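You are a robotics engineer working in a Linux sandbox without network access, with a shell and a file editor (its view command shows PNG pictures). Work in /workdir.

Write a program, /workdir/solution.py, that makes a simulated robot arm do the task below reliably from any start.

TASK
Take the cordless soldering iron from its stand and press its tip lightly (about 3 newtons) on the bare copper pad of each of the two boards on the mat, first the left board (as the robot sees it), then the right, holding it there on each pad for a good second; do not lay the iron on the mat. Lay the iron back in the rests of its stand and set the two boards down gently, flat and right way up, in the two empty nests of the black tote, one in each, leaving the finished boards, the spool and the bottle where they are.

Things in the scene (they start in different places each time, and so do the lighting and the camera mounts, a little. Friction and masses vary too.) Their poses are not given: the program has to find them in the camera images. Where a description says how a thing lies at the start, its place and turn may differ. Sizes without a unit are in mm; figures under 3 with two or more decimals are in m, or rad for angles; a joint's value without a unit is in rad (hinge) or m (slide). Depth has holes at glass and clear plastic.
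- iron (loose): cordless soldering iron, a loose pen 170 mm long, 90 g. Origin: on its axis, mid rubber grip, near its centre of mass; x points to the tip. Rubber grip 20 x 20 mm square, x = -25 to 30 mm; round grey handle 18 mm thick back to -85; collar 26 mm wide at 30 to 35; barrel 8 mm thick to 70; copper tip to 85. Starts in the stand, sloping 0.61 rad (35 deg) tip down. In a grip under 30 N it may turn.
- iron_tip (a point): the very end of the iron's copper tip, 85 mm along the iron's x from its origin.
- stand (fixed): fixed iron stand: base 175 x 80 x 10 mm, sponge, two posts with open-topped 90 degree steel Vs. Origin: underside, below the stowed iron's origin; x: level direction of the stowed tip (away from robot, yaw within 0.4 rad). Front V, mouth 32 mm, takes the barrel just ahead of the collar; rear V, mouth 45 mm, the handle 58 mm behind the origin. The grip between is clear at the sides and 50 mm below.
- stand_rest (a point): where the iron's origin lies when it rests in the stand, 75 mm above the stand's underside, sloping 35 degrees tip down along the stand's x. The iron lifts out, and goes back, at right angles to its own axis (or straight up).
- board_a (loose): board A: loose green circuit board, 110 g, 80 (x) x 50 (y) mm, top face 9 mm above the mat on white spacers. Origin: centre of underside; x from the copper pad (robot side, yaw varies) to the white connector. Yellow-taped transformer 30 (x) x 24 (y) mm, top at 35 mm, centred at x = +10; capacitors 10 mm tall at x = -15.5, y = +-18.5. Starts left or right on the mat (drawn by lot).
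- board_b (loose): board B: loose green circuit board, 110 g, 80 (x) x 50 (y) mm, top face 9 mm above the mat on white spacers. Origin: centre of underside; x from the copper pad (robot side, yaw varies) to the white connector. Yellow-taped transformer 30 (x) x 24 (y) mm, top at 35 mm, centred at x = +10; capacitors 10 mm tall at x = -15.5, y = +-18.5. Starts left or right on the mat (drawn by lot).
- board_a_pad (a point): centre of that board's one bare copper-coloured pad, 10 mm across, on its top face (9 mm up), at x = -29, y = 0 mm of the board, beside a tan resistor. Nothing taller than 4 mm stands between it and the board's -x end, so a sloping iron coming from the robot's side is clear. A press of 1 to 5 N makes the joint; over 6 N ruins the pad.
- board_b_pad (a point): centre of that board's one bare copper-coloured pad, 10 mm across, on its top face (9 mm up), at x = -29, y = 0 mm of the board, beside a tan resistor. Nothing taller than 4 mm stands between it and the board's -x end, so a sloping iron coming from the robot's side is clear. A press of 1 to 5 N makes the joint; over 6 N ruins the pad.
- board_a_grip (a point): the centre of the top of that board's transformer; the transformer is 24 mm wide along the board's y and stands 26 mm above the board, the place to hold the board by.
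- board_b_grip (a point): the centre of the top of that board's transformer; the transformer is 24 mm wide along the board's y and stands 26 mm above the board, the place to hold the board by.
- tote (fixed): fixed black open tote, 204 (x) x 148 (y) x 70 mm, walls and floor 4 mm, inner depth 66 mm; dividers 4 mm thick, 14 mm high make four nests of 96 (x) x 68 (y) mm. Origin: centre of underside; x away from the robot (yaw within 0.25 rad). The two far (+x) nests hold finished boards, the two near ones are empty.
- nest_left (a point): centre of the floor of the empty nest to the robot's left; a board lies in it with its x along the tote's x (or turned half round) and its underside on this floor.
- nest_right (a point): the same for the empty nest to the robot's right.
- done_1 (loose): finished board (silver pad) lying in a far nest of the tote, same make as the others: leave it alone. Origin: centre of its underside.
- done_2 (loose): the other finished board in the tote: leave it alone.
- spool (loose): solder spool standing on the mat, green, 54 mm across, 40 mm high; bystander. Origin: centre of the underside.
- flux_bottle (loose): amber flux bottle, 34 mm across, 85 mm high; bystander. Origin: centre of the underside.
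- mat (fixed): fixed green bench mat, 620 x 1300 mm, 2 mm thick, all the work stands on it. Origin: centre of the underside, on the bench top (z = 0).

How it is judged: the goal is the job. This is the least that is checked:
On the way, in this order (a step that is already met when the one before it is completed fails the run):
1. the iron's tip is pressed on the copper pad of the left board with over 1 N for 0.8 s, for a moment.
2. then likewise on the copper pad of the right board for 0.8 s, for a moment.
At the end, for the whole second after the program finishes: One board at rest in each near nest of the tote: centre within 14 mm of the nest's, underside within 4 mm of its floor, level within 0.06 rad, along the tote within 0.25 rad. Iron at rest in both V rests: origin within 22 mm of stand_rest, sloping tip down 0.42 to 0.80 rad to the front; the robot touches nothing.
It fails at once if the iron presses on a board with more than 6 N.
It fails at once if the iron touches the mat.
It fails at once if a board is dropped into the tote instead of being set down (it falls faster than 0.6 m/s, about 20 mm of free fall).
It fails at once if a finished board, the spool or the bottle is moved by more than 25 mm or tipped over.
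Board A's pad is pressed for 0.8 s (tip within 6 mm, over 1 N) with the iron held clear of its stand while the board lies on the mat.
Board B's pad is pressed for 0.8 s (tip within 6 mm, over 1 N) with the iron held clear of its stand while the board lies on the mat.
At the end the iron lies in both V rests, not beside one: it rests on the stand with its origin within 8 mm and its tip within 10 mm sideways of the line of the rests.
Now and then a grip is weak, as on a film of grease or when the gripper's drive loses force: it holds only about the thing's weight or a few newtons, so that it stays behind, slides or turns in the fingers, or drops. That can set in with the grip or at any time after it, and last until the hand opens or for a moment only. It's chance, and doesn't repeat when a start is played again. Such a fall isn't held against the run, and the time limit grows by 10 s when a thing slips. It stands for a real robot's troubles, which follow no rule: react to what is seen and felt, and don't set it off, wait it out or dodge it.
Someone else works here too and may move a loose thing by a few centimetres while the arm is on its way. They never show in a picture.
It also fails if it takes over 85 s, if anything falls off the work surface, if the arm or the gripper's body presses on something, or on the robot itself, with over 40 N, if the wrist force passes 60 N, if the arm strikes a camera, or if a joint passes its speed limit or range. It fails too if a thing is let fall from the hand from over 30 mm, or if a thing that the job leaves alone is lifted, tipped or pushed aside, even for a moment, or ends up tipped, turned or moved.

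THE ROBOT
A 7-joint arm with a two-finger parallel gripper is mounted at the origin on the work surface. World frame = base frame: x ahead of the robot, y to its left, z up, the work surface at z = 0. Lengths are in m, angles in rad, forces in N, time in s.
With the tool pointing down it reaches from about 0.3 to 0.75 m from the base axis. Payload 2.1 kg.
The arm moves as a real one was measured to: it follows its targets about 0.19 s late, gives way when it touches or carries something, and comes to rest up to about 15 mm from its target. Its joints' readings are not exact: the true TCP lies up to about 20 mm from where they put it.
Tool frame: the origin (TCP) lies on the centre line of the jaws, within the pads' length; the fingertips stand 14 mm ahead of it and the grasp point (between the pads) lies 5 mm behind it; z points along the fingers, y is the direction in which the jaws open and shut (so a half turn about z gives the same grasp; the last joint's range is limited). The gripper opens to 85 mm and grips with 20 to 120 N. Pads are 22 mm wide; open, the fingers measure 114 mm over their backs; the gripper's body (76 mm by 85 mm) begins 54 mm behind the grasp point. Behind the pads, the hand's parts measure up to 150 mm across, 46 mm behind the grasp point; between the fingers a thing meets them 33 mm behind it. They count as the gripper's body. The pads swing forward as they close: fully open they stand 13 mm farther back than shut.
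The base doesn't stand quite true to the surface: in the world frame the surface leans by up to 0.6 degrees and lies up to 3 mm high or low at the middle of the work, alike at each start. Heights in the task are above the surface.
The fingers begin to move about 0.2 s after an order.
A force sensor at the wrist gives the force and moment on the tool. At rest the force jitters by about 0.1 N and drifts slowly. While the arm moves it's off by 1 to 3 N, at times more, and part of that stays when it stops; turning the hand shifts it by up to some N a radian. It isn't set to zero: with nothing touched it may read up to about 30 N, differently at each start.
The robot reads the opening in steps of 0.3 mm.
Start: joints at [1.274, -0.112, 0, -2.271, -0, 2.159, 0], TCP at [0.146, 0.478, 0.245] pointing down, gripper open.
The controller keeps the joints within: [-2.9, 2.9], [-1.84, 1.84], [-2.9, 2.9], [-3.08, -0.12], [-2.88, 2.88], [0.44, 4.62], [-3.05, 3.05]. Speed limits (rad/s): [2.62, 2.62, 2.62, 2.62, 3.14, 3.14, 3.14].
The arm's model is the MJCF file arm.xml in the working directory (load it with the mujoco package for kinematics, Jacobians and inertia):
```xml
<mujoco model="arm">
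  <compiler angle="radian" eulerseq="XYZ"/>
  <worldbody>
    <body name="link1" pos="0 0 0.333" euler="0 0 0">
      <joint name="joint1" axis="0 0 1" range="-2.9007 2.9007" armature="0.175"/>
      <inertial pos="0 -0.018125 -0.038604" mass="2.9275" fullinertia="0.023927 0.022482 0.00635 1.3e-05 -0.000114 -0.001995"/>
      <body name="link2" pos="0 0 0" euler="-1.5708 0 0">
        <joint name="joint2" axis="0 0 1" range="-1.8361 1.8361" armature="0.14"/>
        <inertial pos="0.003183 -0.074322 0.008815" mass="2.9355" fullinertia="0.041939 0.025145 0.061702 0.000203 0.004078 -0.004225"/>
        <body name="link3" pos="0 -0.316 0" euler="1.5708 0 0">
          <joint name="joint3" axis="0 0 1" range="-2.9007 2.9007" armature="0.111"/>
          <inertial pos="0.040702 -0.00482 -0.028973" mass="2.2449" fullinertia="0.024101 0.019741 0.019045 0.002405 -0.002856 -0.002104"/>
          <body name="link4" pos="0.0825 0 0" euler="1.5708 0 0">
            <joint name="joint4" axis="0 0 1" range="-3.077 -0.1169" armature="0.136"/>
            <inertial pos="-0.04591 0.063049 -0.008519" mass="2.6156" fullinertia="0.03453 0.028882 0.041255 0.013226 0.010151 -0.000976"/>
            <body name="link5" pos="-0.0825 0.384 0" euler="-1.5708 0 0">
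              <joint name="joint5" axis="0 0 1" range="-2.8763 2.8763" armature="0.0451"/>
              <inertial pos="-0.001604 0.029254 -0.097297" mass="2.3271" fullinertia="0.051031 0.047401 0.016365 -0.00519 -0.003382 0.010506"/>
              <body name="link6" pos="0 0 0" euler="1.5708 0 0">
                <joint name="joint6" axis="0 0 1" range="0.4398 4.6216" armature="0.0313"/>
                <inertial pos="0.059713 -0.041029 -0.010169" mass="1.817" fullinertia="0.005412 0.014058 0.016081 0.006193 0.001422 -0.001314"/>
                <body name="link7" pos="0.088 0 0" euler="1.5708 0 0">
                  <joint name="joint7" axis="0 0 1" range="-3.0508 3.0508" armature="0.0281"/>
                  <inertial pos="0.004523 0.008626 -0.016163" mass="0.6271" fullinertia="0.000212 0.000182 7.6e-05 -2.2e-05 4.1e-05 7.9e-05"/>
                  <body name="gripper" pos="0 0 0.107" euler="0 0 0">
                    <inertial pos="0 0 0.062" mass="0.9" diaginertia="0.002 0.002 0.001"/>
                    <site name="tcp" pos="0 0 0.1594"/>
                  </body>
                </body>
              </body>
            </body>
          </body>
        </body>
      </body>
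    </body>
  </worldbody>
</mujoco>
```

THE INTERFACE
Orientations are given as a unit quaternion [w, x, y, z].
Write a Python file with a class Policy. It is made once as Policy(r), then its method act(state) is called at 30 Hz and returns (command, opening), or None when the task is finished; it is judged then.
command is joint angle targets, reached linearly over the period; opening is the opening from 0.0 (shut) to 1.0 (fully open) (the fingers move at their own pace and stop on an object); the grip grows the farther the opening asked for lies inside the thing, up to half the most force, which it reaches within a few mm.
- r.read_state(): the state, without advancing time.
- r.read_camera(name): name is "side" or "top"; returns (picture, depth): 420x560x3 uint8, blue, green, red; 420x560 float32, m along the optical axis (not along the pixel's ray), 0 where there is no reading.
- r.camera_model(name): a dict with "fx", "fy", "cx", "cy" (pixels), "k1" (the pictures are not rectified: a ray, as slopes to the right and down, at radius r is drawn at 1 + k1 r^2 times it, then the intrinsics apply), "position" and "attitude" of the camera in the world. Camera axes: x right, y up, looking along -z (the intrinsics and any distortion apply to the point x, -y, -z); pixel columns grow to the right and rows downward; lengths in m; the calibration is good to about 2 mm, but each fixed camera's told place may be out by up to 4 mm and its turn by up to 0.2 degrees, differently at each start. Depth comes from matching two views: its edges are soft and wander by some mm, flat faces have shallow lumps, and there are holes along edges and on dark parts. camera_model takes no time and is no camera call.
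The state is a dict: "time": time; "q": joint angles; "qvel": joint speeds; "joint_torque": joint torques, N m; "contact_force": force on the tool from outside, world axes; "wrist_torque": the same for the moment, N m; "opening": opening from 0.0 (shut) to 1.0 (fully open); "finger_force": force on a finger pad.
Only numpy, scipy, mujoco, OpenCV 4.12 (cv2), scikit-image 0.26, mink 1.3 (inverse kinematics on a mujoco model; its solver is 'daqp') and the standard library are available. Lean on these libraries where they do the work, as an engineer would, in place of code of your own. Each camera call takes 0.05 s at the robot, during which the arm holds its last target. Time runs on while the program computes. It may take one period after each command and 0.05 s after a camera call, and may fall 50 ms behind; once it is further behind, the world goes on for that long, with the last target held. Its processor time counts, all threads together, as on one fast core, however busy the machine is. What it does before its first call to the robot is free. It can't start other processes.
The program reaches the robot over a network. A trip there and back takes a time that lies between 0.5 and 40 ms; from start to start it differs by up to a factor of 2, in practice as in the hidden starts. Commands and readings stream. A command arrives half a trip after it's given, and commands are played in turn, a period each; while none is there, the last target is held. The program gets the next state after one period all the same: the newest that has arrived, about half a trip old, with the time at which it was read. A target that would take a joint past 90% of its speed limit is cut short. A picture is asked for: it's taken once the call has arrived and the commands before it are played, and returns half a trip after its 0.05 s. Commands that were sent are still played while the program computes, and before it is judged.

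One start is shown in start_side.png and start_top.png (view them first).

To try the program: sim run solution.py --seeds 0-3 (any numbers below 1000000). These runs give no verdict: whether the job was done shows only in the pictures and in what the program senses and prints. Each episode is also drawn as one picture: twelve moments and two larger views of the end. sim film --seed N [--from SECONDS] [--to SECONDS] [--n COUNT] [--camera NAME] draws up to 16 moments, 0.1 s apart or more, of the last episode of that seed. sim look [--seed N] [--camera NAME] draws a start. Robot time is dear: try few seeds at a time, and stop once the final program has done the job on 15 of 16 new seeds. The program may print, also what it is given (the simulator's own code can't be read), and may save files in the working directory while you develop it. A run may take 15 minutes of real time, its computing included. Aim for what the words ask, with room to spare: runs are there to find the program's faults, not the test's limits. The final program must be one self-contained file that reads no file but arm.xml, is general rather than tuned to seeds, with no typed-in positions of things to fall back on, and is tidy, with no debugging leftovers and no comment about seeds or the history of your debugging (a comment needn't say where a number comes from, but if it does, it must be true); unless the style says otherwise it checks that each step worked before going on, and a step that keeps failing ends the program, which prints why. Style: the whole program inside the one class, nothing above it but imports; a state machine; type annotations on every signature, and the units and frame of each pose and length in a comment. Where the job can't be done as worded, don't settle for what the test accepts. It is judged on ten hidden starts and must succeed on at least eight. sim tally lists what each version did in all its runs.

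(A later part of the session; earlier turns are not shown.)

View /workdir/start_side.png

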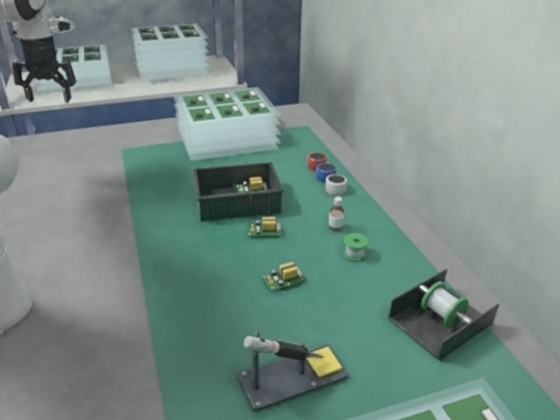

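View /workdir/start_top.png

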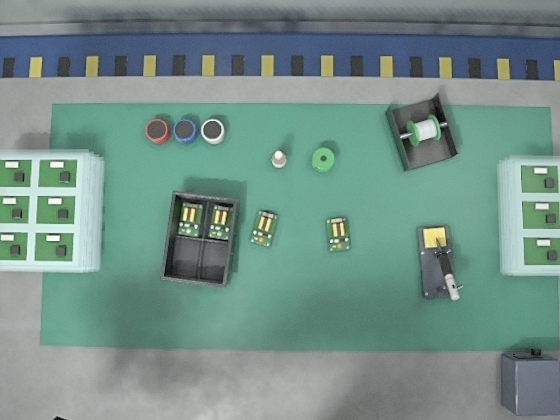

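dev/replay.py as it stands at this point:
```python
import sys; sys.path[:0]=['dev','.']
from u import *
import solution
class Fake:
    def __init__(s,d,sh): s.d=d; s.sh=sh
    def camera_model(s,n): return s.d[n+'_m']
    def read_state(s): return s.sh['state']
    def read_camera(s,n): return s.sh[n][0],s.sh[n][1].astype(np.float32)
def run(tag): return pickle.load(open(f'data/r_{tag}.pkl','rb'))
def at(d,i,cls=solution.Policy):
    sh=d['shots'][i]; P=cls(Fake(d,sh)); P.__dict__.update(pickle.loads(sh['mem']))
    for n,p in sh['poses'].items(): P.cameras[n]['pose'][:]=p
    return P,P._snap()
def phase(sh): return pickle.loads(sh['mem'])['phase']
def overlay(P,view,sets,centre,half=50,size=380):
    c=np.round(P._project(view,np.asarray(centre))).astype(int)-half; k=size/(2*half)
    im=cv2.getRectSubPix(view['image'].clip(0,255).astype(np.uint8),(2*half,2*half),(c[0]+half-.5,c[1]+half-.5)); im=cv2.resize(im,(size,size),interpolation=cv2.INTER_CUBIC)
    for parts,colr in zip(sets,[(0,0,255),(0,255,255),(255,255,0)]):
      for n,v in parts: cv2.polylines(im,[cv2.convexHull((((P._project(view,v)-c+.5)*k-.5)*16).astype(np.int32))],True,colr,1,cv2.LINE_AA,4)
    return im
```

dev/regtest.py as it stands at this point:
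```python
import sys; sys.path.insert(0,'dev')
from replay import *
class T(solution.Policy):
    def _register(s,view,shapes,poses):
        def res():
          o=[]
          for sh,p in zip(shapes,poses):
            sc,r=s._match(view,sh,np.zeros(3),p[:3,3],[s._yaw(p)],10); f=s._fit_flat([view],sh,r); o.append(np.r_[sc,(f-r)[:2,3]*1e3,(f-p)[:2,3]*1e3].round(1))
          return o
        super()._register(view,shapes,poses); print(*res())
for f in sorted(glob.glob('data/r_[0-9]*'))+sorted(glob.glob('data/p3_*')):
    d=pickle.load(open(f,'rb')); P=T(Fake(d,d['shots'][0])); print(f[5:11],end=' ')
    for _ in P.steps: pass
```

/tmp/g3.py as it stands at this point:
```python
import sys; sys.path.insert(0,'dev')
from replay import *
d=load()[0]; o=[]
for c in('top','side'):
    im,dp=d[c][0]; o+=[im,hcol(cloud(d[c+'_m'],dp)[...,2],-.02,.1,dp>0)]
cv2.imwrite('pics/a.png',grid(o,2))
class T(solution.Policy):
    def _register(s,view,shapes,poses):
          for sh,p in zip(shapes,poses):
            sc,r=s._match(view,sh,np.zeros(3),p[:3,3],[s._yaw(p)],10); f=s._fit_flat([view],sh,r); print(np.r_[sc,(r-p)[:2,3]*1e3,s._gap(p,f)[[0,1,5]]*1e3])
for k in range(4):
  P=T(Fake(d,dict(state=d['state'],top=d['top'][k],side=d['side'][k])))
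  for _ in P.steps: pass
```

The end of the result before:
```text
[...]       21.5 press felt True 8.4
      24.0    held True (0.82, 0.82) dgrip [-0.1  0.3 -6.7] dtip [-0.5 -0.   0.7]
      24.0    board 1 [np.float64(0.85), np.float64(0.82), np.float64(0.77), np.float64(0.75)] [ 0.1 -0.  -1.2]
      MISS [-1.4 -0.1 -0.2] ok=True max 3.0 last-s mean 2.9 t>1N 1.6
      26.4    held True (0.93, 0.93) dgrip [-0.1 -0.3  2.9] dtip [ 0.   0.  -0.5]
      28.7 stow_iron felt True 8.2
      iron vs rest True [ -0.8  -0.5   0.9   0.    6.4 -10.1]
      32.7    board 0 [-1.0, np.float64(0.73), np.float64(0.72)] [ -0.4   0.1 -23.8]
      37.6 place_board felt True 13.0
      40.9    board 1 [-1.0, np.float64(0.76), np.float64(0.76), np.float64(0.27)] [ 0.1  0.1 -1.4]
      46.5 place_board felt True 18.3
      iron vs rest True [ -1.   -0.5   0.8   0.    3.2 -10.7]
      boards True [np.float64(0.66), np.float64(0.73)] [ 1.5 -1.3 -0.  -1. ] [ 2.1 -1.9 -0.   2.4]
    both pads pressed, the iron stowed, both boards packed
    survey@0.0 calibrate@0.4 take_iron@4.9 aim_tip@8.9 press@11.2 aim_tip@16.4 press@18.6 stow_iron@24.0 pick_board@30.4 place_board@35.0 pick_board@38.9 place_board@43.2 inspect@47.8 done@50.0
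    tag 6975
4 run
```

```bash
cd /workdir; cat > /tmp/g3.py <<'E'
import sys; sys.path.insert(0,'dev')
from replay import *
ims=[]
for f in sorted(glob.glob('data/r_[0-9]*')):
  d=run(f[7:11]); a,b=[cv2.GaussianBlur(d['shots'][i]['top'][0][120:300,120:420].astype(np.float32),(3,3),0) for i in(0,-1)]
  ims.append(np.clip(128+3*(b*np.median(a/b.clip(1))-a),0,255).astype(np.uint8))
cv2.imwrite('pics/a.png',grid(ims,5))
E
python /tmp/g3.py; sed -n 1,620p solution.py; awk 'length>100{print FILENAME":"NR": "length}' solution.py
```

View /workdir/pics/a.png

```text
from collections import Counter, deque
from collections.abc import Callable, Generator, Sequence
from operator import itemgetter
from typing import Any

import cv2
import mink
import mujoco
import numpy as np
from numpy.typing import ArrayLike
from scipy.linalg import block_diag
from scipy.spatial.transform import Rotation


class Policy:
    """State machine: solder two pads, stow the iron, pack both boards in the tote.

    survey -> calibrate -> take_iron -> (aim_tip -> press) per pad -> stow_iron
           -> (pick_board -> place_board) per board -> inspect -> done
    A drop or a bump leads to recover; a step that keeps failing leads to failed.

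    Frames and units: a pose is a 4x4 matrix. Unless its comment says otherwise, a pose,
    point or length is in m and rad, in the mat frame: the world frame as the top camera
    sees it, levelled so that the top of the mat is z = 0. A twist is a shift (m) and a
    rotation vector (rad) along the axes of the frame that its pose is given in.
    """

    Parts = list[tuple[str, np.ndarray]]  # convex parts, back to front: colour name, corners (m)
    View = dict[str, Any]  # a camera's model and pose (mat frame), with one picture
    Window = tuple[slice, slice]  # rows and columns of a picture, px
    Steps = Generator[None, None, Any]  # yields once per control period

    # The arm is a joint spring plus a flange spring, with dry friction, as fitted to logged motion.
    DT = 1 / 30  # s
    LAG = 0.085  # s, from the end of a command's period to its effect on the readings
    JOINT_SPEED = np.array([1.3] * 4 + [1.9] * 3)  # rad/s that the arm still follows well
    JOINT_K = np.diag([40.0, 30, 50, 25, 35, 25, 10])  # N m/rad
    JOINT_D = np.diag([5.7, 7.7, 4.0, 5.7, 4.0, 2.1, 1.3])  # N m s/rad
    FLANGE_K = np.diag([400.0] * 3 + [15.0] * 3)  # N/m, N m/rad
    FLANGE_D = np.diag([37.0] * 3 + [2.0] * 3)  # N s/m, N m s/rad
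    FRICTION = np.array([0.8, 0.95, 0.6, 0.8, 0.88, 0.78, 0.36])  # N m
    BIAS = np.array([0.06, -0.03, 0.13, -0.68, 0.07, -0.26, 0.03])  # N m

    # Offsets of the 7 joint readings (rad), then the twist of the base in the mat frame (m, rad).
    # Measured from pictures of the hand; every run refines them the same way.
    CALIBRATION = np.array([-4, 11, 12.4, 1.5, 35, 0.3, 8.6, -0.5, 0.5, -4, 4.2, 2.2, 0]) / 1000
    CALIBRATION_SD = np.array([3.0] * 7 + [4.0] * 6) / 1000
    HAND_SD = np.array([0.0005] * 3 + [0.007] * 3)  # m, rad: hand twist that they don't explain

    STROKE = 0.085  # m between the open pads
    IRON_WIDTH = 0.020  # m across the rubber grip
    IRON_WEIGHT = 0.88  # N
    IRON_TIP = np.array([0.085, 0, 0])  # m, iron frame
    IRON_SLOPE = 0.61  # rad, tip down, in the stand
    IRON_REST = np.array([0, 0, 0.075])  # m, stand frame
    IRON_LEAN = 0.12  # rad by which the fingers point ahead of straight down to take the iron
    COLLAR_ROOM = 0.004  # m along the iron, left between collar and front V when laying it in
    PAD = np.array([-0.029, 0, 0.009])  # m, board frame
    TRANSFORMER = np.array([0.010, 0, 0.035])  # m, board frame: centre of its top
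    TRANSFORMER_LENGTH = 0.030  # m along the board's x
    BOARD_GRASP = np.array([0.010, 0, 0.034])  # m, board frame: TCP, fingertips clear of the plug
    BOARD_WEIGHT = 1.08  # N
    SPONGE = np.array([0.070, 0, 0.0165])  # m, stand frame: centre of its top
    TOTE_HALF = np.array([0.102, 0.074])  # m, tote frame
    NESTS = np.array([[-0.050, 0.036, 0.004], [-0.050, -0.036, 0.004]])  # m, tote frame
    REACH = 0.80  # m from the base axis within which things are looked for
    OVER_TOTE = 0.125  # m, TCP height at which a held board clears the tote
    OVER_STAND = 0.175  # m, TCP height at which the hand clears everything

    PRESS_FORCE = 3.0  # N
    PRESS_TIME = 1.2  # s
    BUMP_FORCE = 14.0  # N
    FIRM_GRIP = 48.0  # N on a finger pad; a sound grip gives about 60
    TRIES = 4  # failures of one step that end the program
    TIME_LIMIT = 85.0  # s

    # Usual blue, green, red of each surface; a fit adapts them to the lighting.
    COLOURS = {
        "mat": (115, 140, 75), "pcb": (60, 105, 55), "pad": (105, 150, 195),
        "tape": (110, 195, 215), "tape side": (35, 105, 120), "tape end": (25, 70, 80),
        "core": (55, 80, 90), "plug": (195, 195, 195), "screw": (175, 190, 175),
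        "can": (200, 210, 200), "chip": (35, 40, 35), "resistor": (110, 160, 165),
        "base": (100, 92, 88), "base side": (45, 45, 40), "post": (50, 55, 45),
        "sponge": (90, 195, 205), "sponge side": (45, 110, 115), "grip": (42, 42, 42),
        "handle": (165, 165, 165), "barrel": (90, 100, 95), "copper": (50, 75, 95),
        "wall": (110, 140, 50), "rim": (100, 100, 100),
        "hand": (38, 38, 38), "finger pad": (45, 45, 45), "handle end": (165, 165, 160),
        "handle side": (125, 128, 118), "handle foot": (90, 100, 80),
    }

    def __init__(self, r: Any) -> None:
        cv2.setNumThreads(1)
        self.robot = r
        self.model = mujoco.MjModel.from_xml_path("arm.xml")
        self.data = mujoco.MjData(self.model)
        self.ik = mink.Configuration(self.model)
        self.tcp_task = mink.FrameTask(
            "tcp", "site", position_cost=1.0, orientation_cost=0.3, lm_damping=0.5)
        self.posture_task = mink.PostureTask(self.model, cost=[0, 0, 0.02, 0, 0.01, 0, 0])
        self.posture_task.set_target(np.zeros(7))
        self.limits = [
            mink.ConfigurationLimit(self.model, min_distance_from_limits=0.06),
            mink.VelocityLimit(self.model, {
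                f"joint{n}": speed for n, speed in enumerate(self.JOINT_SPEED, start=1)}),
        ]
        self.calibration = self.CALIBRATION.copy()
        self.doubt = np.diag(self.CALIBRATION_SD**2)  # covariance of the calibration

        self.board_parts = self._board_shape()
        self.iron_parts = self._iron_shape()
        self.tote = np.eye(4)  # pose, mat frame
        self.stand = np.eye(4)  # pose, mat frame
        self.rest = np.eye(4)  # pose of the stowed iron, mat frame
        self.iron = np.eye(4)  # pose in which the iron was last seen, mat frame
        self.grip = np.eye(4)  # pose of the held iron, tool frame
        self.boards: list[np.ndarray] = []  # poses, mat frame: left, right
        self.soldered = 0  # number of pads done
        self.unpacked = [0, 1]  # boards still to go into the tote
        self.failures: Counter[str] = Counter()

        self.cameras = {name: self._mount(r.camera_model(name)) for name in ("top", "side")}
        self.state = r.read_state()
        self.idle_force = self.state["contact_force"]  # N, world axes, with nothing touched
        self.loads = deque([0.0] * 3, maxlen=3)  # N over idle_force, the latest readings
        self.ref = np.array(self.state["q"])  # rad: where the joints should be
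        self.speed = np.zeros(7)  # rad/s of ref
        self.trail = [(self.state["time"], self.ref)]  # recent times (s) and refs
        self.trim = np.zeros(7)  # N m: the servo's integral term
        self.lift = 0.0  # N, upward, for the weight in the hand
        self.push = 0.0  # N, downward, for pressing
        self.jaws = self.STROKE  # m: opening asked for
        self.held_width = 0.0  # m: width of the thing in the hand, 0 if there is none
        self.phase = "start"
        self._enter("survey")

    # ------------------------------------------------------------------ state machine

    def act(self, state: dict[str, Any]) -> tuple[np.ndarray, float] | None:
        self.state = state
        self._supervise()
        while self.phase not in ("done", "failed"):
            try:
                next(self.steps)
            except StopIteration as end:
                self._enter(end.value)
            else:
                return self._servo(), self.jaws / self.STROKE
        return None

    def _enter(self, phase: str) -> None:
        """Start a state: a generator that returns the name of the next one."""
        self.last_phase, self.phase, self.push = self.phase, phase, 0.0
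        if phase not in ("done", "failed"):
            self.steps = getattr(self, f"_state_{phase}")()

    def _supervise(self) -> None:
        """Break off the running state if the grip fails or the hand runs into something."""
        self.loads.append(np.linalg.norm(self.state["contact_force"] - self.idle_force))
        if self._opening() < self.held_width - 0.008:
            self.held_width = self.lift = 0.0
            self._enter(self._retry("the load slipped out of the hand", "recover"))
        elif self.phase != "recover" and min(self.loads) > self.BUMP_FORCE:
            self._enter(self._retry("the hand ran into something", "recover"))
        elif self.phase == "press" and not self._firm():
            self._enter(self._retry("the grip went weak", "aim_tip"))

    def _retry(self, why: str, then: str) -> str:
        """Count a failure of the running step; return the state to go on with."""
        step = f"{self.phase} ({self.soldered} soldered, {2 - len(self.unpacked)} packed)"
        self.failures[step] += 1
        spent = self.failures[step] >= self.TRIES
        print(f"{self.state['time']:.1f} s, {step}: {why}; {'giving up' if spent else 'retrying'}")
        return "failed" if spent else then

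    def _state_survey(self) -> Steps:
        """Find the tote, the stand and the boards, and bring both cameras into the mat frame."""
        top, side = yield from self._look()
        self._level(top)
        self._level(side)
        tote_score, self.tote = self._find_tote(top)
        stand_parts = self._stand_shape()
        boards, stands = [], []
        for pixel in self._yellow_spots(top):
            point = self._cast(top, pixel, self.TRANSFORMER[2])
            if np.hypot(*point[:2]) > self.REACH or self._in_tote(point):
                continue
            yaws = np.arange(-1.2, 1.21, 0.15)
            as_board, board = self._match(top, self.board_parts, self.TRANSFORMER, point, yaws)
            point = self._cast(top, pixel, self.SPONGE[2])
            yaws = np.arange(-0.48, 0.49, 0.08)
            as_stand, stand = self._match(top, stand_parts, self.SPONGE, point, yaws)
            if as_board > max(as_stand, 0.55):
                boards.append(board)
            elif as_stand > 0.55:
                stands.append(stand)
        if tote_score < 0.35 or len(boards) != 2 or len(stands) != 1:
            seen = f"{len(boards)} boards, {len(stands)} stands, {tote_score:.0%} of the tote's rim"
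            return self._retry(f"saw {seen}", "survey")

        if boards[0][1, 3] < boards[1][1, 3]:
            boards.reverse()
        shapes = [self.board_parts, self.board_parts, stand_parts]
        poses = [self._fit_flat([top], shape, pose) for shape, pose in zip(shapes, boards + stands)]
        if not self._register(side, shapes, poses):
            return self._retry("the two cameras do not agree", "survey")
        *self.boards, self.stand = poses
        self.iron = self.rest = self.stand @ self._pose(self.IRON_REST, pitch=self.IRON_SLOPE)
        return "calibrate"

    def _state_calibrate(self) -> Steps:
        """Show the fingers to both cameras above the stand, to learn where they really are."""
        self.jaws = self.IRON_WIDTH + 0.028
        bearing = self._bearing(self.rest)
        spot = (0.62 * np.cos(bearing), 0.62 * np.sin(bearing), self.OVER_STAND)
        yield from self._move(self._downward(spot, bearing + 0.2, lean=0.4))
        if not self._measure_hand((yield from self._look())):
            return self._retry("the hand is not where the joints put it", "calibrate")
        return "take_iron"

    def _state_take_iron(self) -> Steps:
        """Take the iron by its rubber grip, from the stand or from where it has fallen."""
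        self.jaws = self.IRON_WIDTH + 0.028
        stowed = self._stowed()
        spot = self._apply(self.iron, (0.002, 0, -0.003))
        spot[2] = max(spot[2], 0.020)  # keeps the fingertips off the mat
        lean = self.IRON_LEAN + self.IRON_SLOPE + np.arcsin(self.iron[2, 0])
        grasp = self._downward(spot, self._yaw(self.iron), self._reachable_lean(self.iron, lean))
        yield from self._travel(self._raised(grasp, 0.045), self.OVER_STAND - 0.02)
        views = yield from self._look()
        self._measure_hand(views)
        if stowed and self._iron_scores(views, self.iron[None])[0] < 0.2:
            return self._retry("the iron has moved", "recover")
        yield from self._move(grasp)
        self.grip = np.linalg.inv(grasp) @ self.iron
        clear = self._nudge(grasp, 0.025 * self.iron[:3, 2])
        way_out = [clear, self._at_height(clear, self.OVER_STAND)]
        berth = self._nudge(grasp, -self.COLLAR_ROOM * self.iron[:3, 0])
        if not (yield from self._pick_up(self.IRON_WIDTH, self.IRON_WEIGHT, grasp, way_out, berth)):
            return self._retry("the fingers got no hold of the iron", "recover")
        return self._next_job()

    def _state_aim_tip(self) -> Steps:
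        """Stop short of the pad and see exactly where the iron and the board are."""
        index = self.soldered
        press = self._press_pose(index)
        short = self._nudge(press, (0, 0, 0.03) - 0.03 * self.boards[index][:3, 0])
        yield from self._travel(short, self.OVER_TOTE)
        views = yield from self._look()
        if not self._measure_held_iron(views) or self._iron_slipped() or not self._firm():
            return self._retry("the iron does not sit well in the fingers", "stow_iron")
        moved = self._track_board(views, index)
        if moved is None:
            return self._retry("the board is not to be seen", "recover")
        if moved > 0.04:
            return self._retry("the board has moved", "aim_tip")
        return "press"

    def _state_press(self) -> Steps:
        """Feel for the pad, hold the force on it, and check in pictures that the tip was on it."""
        index = self.soldered
        press = self._press_pose(index)
        yield from self._move(self._raised(press, 0.028), self._raised(press, 0.010))
        zero = yield from self._tare()
        pressed = yield from self._feel_down(zero, depth=0.017, speed=0.0065, force=0.7)
        if pressed:
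            pressed = yield from self._hold_force(zero)
        views = self._snap()
        self.push = 0.0
        yield from self._move(self._nudge(press, (0, 0, 0.03) - 0.004 * self.boards[index][:3, 0]))
        if not pressed:
            return self._retry("no steady force built up on the pad", "stow_iron")
        if not self._measure_held_iron(views) or self._track_board(views, index) is None:
            return self._retry("the tip was not seen on the pad", "aim_tip")
        miss = self._apply(self.iron, self.IRON_TIP) - self._apply(self.boards[index], self.PAD)
        if np.hypot(*miss[:2]) > 0.004:
            return self._retry(f"the tip was {np.hypot(*miss[:2]) * 1000:.0f} mm off", "aim_tip")
        self.soldered += 1
        return "aim_tip" if self.soldered < 2 else "stow_iron"
< truncated lines 279-338 >
...ward, see where things are now and take the job up from there."""
        yield from self._brake()
        if not self.held_width:
            yield from self._release(min(self._opening() + 0.012, self.STROKE))
        trouble = yield from self._take_stock()
        return self._retry(trouble, "recover") if trouble else self._next_job()

    def _next_job(self) -> str:
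        if self.held_width == self.IRON_WIDTH:
            return "aim_tip" if self.soldered < 2 and not self._iron_slipped() else "stow_iron"
        if self.held_width:
            return "place_board"
        if self.soldered < 2 or not self._stowed():
            return "take_iron"
        return "pick_board" if self.unpacked else "inspect"

    def _take_stock(self) -> Steps:
        """Draw the arm back and find the loose things anew; return what is amiss, if anything."""
        hand = self._hand()
        bearing = (self._bearing(self.tote) + self._bearing(self.rest)) / 2
        spot = (0.30 * np.cos(bearing), 0.30 * np.sin(bearing), self.OVER_STAND + 0.03)
        yield from self._travel(self._downward(spot, self._yaw(hand)), self.OVER_STAND)
        views = yield from self._look()
        if self.held_width == self.TRANSFORMER_LENGTH:
            return ""
        if not self.held_width and not self._locate_iron(views):
            return "the iron is not to be found"
        if not self._locate_boards(views):
            return "a board is not to be found lying right way up"
        self.unpacked = [index for index in (0, 1) if not self._packed(self.boards[index], index)]
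        return ""

    # ------------------------------------------------------------------ poses of the job

    def _press_pose(self, index: int) -> np.ndarray:
        """Hand pose that puts the tip on the pad. It keeps clear of the board's neighbours and,
        as far as that allows, heads away from the base and shows the tip to the top camera."""
        board = self.boards[index]
        pad = self._apply(board, self.PAD)
        beyond = pad[0] - self.cameras["top"]["pose"][0, 3]  # m
        easy_slope = self.IRON_SLOPE - np.clip(0.03 + beyond, -0.1, 0.1)
        load = self._placed(self.iron_parts, self.grip)
        corners = self._corners(self._hand_shape(self.IRON_WIDTH, load))  # m, tool frame
        obstacles = [  # pose of a box's foot; its half length, half width and height (m)
            (self.tote, (0.106, 0.078, 0.070)),
            (self.stand @ self._pose((-0.015, 0, 0)), (0.050, 0.025, 0.125)),
            (self.boards[1 - index] @ self._pose((0.010, 0, 0)), (0.020, 0.017, 0.035)),
        ]
        options = []
        for yaw in self._yaw(board) + np.linspace(-0.5, 0.5, 11):
            for slope in (easy_slope, self.IRON_SLOPE + 0.1):
                iron = self._pose(pad, yaw, slope) @ self._pose(-self.IRON_TIP)
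                hand = iron @ np.linalg.inv(self.grip)
                room = 0.015  # m: more clearance than this earns nothing
                for foot, size in obstacles:
                    outside = abs(self._apply(np.linalg.inv(foot) @ hand, corners)) - size
                    room = min(room, outside.max(1).min())
                cost = abs(yaw - self._bearing(board)) + 2 * (slope - easy_slope) - 100 * room
                options.append((cost, hand))
        return min(options, key=itemgetter(0))[1]

    def _stow_pose(self) -> np.ndarray:
        """Hand pose that lays the held iron in the Vs, leaning no more than the arm can."""
        iron = self.rest @ self._pose((-self.COLLAR_ROOM, 0, 0))
        fingers = (iron @ np.linalg.inv(self.grip))[:3, 2]
        lean = np.arcsin(fingers @ self._pose((0, 0, 0), self._yaw(iron))[:3, 0])
        excess = lean - self._reachable_lean(iron, lean)
        return iron @ self._pose((0, 0, 0), pitch=excess) @ np.linalg.inv(self.grip)

    @staticmethod
    def _reachable_lean(place: np.ndarray, lean: float) -> float:
        """The nearest lean (rad) at a pose that straightens neither the elbow nor the wrist."""
        radius = np.hypot(*place[:2, 3])  # m from the base axis
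        back = np.interp(radius, (0.57, 0.77), (-0.7, 0.0))
        ahead = np.interp(radius + place[2, 3], (0.37, 0.72), (0.0, 0.4))
        return float(np.clip(lean, back, ahead))

    def _board_grasp(self, board: np.ndarray) -> np.ndarray:
        """Hand pose with the jaws along the board's x, the way round that the wrist prefers."""
        quarter = np.copysign(np.pi / 2, board[0, 0])
        return board @ self._downward(self.BOARD_GRASP, quarter)

    def _nest(self, index: int) -> np.ndarray:
        """Pose for a board in its nest, turned half round if that is how it was picked up."""
        backward = abs(self._yaw(self.boards[index])) > np.pi / 2
        return self.tote @ self._pose(self.NESTS[index] + (0.005 * backward, 0, 0), np.pi * backward)

    def _in_tote(self, point: np.ndarray) -> bool:
        return bool((abs(self._apply(np.linalg.inv(self.tote), point)[:2]) < self.TOTE_HALF).all())

    def _packed(self, board: np.ndarray, index: int) -> bool:
        local = np.linalg.inv(self.tote) @ board  # tote frame
        near = (abs(local[:3, 3] - self.NESTS[index]) < (0.010, 0.0105, 0.004)).all()
        return bool(near and abs(local[1, 0]) < 0.2 and np.hypot(*local[2, :2]) < 0.05)

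    def _stowed(self) -> bool:
        local = np.linalg.inv(self.rest) @ self.iron  # frame of the stowed iron
        ends = self._apply(local, [self.IRON_TIP, -self.IRON_TIP])
        return bool(abs(local[0, 3]) < 0.015 and abs(ends[:, 1:]).max() < 0.007)

    def _iron_slipped(self) -> bool:
        """Whether the iron sits in the fingers much otherwise than it does when taken."""
        turn = np.arcsin(self.grip[2, 0]) - self.IRON_SLOPE - self.IRON_LEAN
        return bool(abs(turn) > 0.12 or np.linalg.norm(self.grip[:3, 3]) > 0.012)

    # ------------------------------------------------------------------ motion and touch

    def _kinematics(self, q: np.ndarray) -> tuple[np.ndarray, np.ndarray]:
        """TCP pose (mat frame) and its Jacobian for the joint readings q (rad)."""
        self.data.qpos[:] = q + self.calibration[:7]
        mujoco.mj_forward(self.model, self.data)
        pose, jacobian = np.eye(4), np.zeros((6, 7))
        pose[:3] = np.c_[self.data.site_xmat[0].reshape(3, 3), self.data.site_xpos[0]]
        mujoco.mj_jacSite(self.model, self.data, jacobian[:3], jacobian[3:], 0)
        return self._nudge(np.eye(4), self.calibration[7:]) @ pose, jacobian

    def _hand(self) -> np.ndarray:
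        """Present TCP pose, mat frame."""
        return self._kinematics(self.state["q"])[0]

    def _opening(self) -> float:
        """Present gap between the pads, m."""
        return self.state["opening"] * self.STROKE

    def _firm(self) -> bool:
        return self.state["finger_force"] > self.FIRM_GRIP

    def _solve(self, q: np.ndarray, target: np.ndarray, rounds: int, step: float) -> np.ndarray:
        """Joints (rad) that near a TCP pose (mat frame) from q in rounds of a time step (s)."""
        base = self._nudge(np.eye(4), self.calibration[7:])
        self.tcp_task.set_target(mink.SE3.from_matrix(np.linalg.inv(base) @ target))
        self.ik.update(q + self.calibration[:7])
        tasks = [self.tcp_task, self.posture_task]
        for _ in range(rounds):
            distance = np.linalg.norm(self.tcp_task.compute_error(self.ik))
            self.posture_task.gain = min(1.0, 100 * distance)  # the elbow rests when the hand does
            rate = mink.solve_ik(self.ik, tasks, step, "daqp", 2e-4, limits=self.limits)
            self.ik.integrate_inplace(rate, step)
        return self.ik.q - self.calibration[:7]

    def _aim(self, target: np.ndarray) -> None:
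        """Advance the joint reference by one period to a TCP pose (mat frame)."""
        self.ref = self._solve(self.ref, target, 2, self.DT / 2)

    def _servo(self) -> np.ndarray:
        """Joint targets (rad) that stretch the arm's springs just enough for it to follow ref."""
        now = self.state["time"]
        last_time, last_ref = self.trail[-1]
        speed = (self.ref - last_ref) / self.DT
        accel = np.clip((speed - self.speed) / self.DT, -6, 6)
        self.speed = speed
        self.trail = self.trail[-16:] + [(max(now, last_time), last_ref), (now + self.DT, self.ref)]
        times, refs = zip(*self.trail)
        due = [np.interp(now - self.LAG, times, joint) for joint in np.transpose(refs)]
        error = np.clip(due - self.state["q"], -0.05, 0.05)

        tcp = self._kinematics(self.ref)[1]
        flange, inertial = np.zeros((6, 7)), np.zeros(7)
        body = self.model.body("gripper").id
        mujoco.mj_jacBody(self.model, self.data, flange[:3], flange[3:], body)
        mujoco.mj_mulM(self.model, self.data, inertial, accel)
        stiffness = self.JOINT_K + flange.T @ self.FLANGE_K @ flange
        damping = self.JOINT_D + flange.T @ self.FLANGE_D @ flange
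        if not self.push:
            calm = 1 / (1 + (np.abs(self.state["qvel"]).max() / 0.15) ** 2)
            creep = calm * self.DT * stiffness @ np.clip(error, -0.004, 0.004)
            self.trim = np.clip(self.trim + creep, -0.5, 0.5)
        friction = 0.9 * self.FRICTION * np.tanh(speed / 0.004 + error / 0.0015)
        torque = damping @ (speed + accel * self.DT / 2) + inertial + friction
        torque += self.BIAS + self.trim + tcp[2] * (self.lift - self.push)
        return self.ref + 0.3 * error + np.linalg.solve(stiffness, torque)

    def _move(self, *targets: np.ndarray) -> Steps:
        """Move the TCP through poses (mat frame) on minimum-jerk lines that overlap at corners."""
        start = self._kinematics(self.ref)[0]
        accel = 1.2 if self.held_width else 1.5  # m/s^2
        legs, end, last_span, q = [], 0.0, 0.0, self.ref
        for before, after in zip([start, *targets], targets):
            gap = self._gap(before, after)
            path = [q]
            for share in np.arange(1, 7) / 6:
                path.append(self._solve(path[-1], self._nudge(before, gap * share), 2, 1.0))
            q = path[-1]
            length = np.linalg.norm(gap[:3])  # m
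            swing = 6 * (abs(np.diff(path, axis=0)) / self.JOINT_SPEED).max()  # s at full speed
            span = max(0.1, 3 * length, np.sqrt(5.8 * length / accel), np.cbrt(4 * length),
                       2.0 * swing, np.sqrt(3 * swing))  # s: bounds speed, acceleration and jerk
            begin = end - 0.4 * min(span, last_span)
            legs.append((gap, begin, span))
            end, last_span = begin + span, span
        for time in np.arange(self.DT, end + self.DT, self.DT):
            pose = start
            for gap, begin, span in legs:
                u = np.clip((time - begin) / span, 0, 1)
                pose = self._nudge(pose, gap * u**3 * (10 - 15 * u + 6 * u * u))
            self._aim(pose)
            yield

    def _way_over(self, target: np.ndarray, height: float) -> list[np.ndarray]:
        """TCP poses (mat frame) that lead up, then across at no less than a height (m)."""
        start = self._kinematics(self.ref)[0]
        if np.linalg.norm(self._gap(start, target)[[0, 1, 5]] * (1, 1, 0.05)) < 0.008:
            return []
        height = max(height, start[2, 3])
        return [self._at_height(start, height), self._at_height(target, max(height, target[2, 3]))]

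    def _travel(self, target: np.ndarray, height: float) -> Steps:
        """Go to a TCP pose (mat frame), crossing at no less than a height (m)."""
        yield from self._move(*self._way_over(target, height), target)

    def _brake(self) -> Steps:
        while np.abs(self.speed).max() > 0.02:
            self.ref = self.ref + 0.7 * self.speed * self.DT
            yield

    def _wait(self, seconds: float) -> Steps:
        for _ in range(round(seconds / self.DT)):
            yield

    def _tare(self) -> Steps:
        """Let the arm settle; return the upward force (N) read with nothing touched."""
        yield from self._wait(0.2)
        readings = []
        for _ in range(6):
            readings.append(self.state["contact_force"][2])
            yield
        return np.mean(readings)

    def _feel_down(self, zero: float, depth: float, speed: float, force: float) -> Steps:
        """Sink at speed (m/s) by up to depth (m); return whether force (N) over zero stopped it."""
        start = self._kinematics(self.ref)[0]
        felt = 0.0
        for sunk in np.arange(0, depth, speed * self.DT):
            felt += 0.6 * (self.state["contact_force"][2] - zero - felt)
            if felt > force:
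                return True
            self._aim(self._raised(start, -sunk))
            yield
        return False

    def _hold_force(self, zero: float) -> Steps:
        """Regulate the force on the pad; return whether it stood for long enough."""
        height = self._hand()[2, 3]  # m, TCP at first touch
        felt, steady = 1.0, 0.0  # N, s
        for _ in range(round(4.5 / self.DT)):
            felt += 0.5 * (self.state["contact_force"][2] - zero - felt)
            if felt > 4.8 or height - self._hand()[2, 3] > 0.005:
                return False
            self.push += min(3.5 * (self.PRESS_FORCE - felt), 6.0) * self.DT
            steady = steady + self.DT if felt > 2.3 else 0.0
            if steady >= self.PRESS_TIME:
                return True
            yield
        return False

    def _pick_up(self, width: float, weight: float, grasp: np.ndarray,
                 way_out: list[np.ndarray], berth: np.ndarray) -> Steps:
        """Grip a thing of a width (m) and weight (N) at grasp and lift it by way_out. If the grip
        feels weak, set it back at berth and grip anew. All three are TCP poses, mat frame.
        Return whether the thing is firmly held."""
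        wide = self.jaws
        for _ in range(3):
            for self.jaws in np.linspace(wide, width - 0.004, 9):
                yield
            self.jaws = 0.0
            yield from self._wait(0.45)
            if abs(self._opening() - width) > 0.004:
                yield from self._release(wide)
                return False
            self.held_width, self.lift = width, weight
            rising = self._move(*way_out)
            while self._firm():
                if next(rising, "arrived"):
                    return True
                yield
            print(f"{self.state['time']:.1f} s, {self.phase}: the grip feels weak; gripping anew")
            yield from self._brake()
            risen = self._kinematics(self.ref)[0][2, 3]  # m
            way_back = [pose for pose in reversed(way_out) if pose[2, 3] < risen]
            if risen > grasp[2, 3] + 0.002:
                yield from self._set_down(way_back, berth, min(risen - grasp[2, 3], 0.018))
            yield from self._release(wide)
            yield from self._move(grasp)
solution.py:423: 101
solution.py:799: 101
solution.py:1119: 101
solution.py:1183: 104
```

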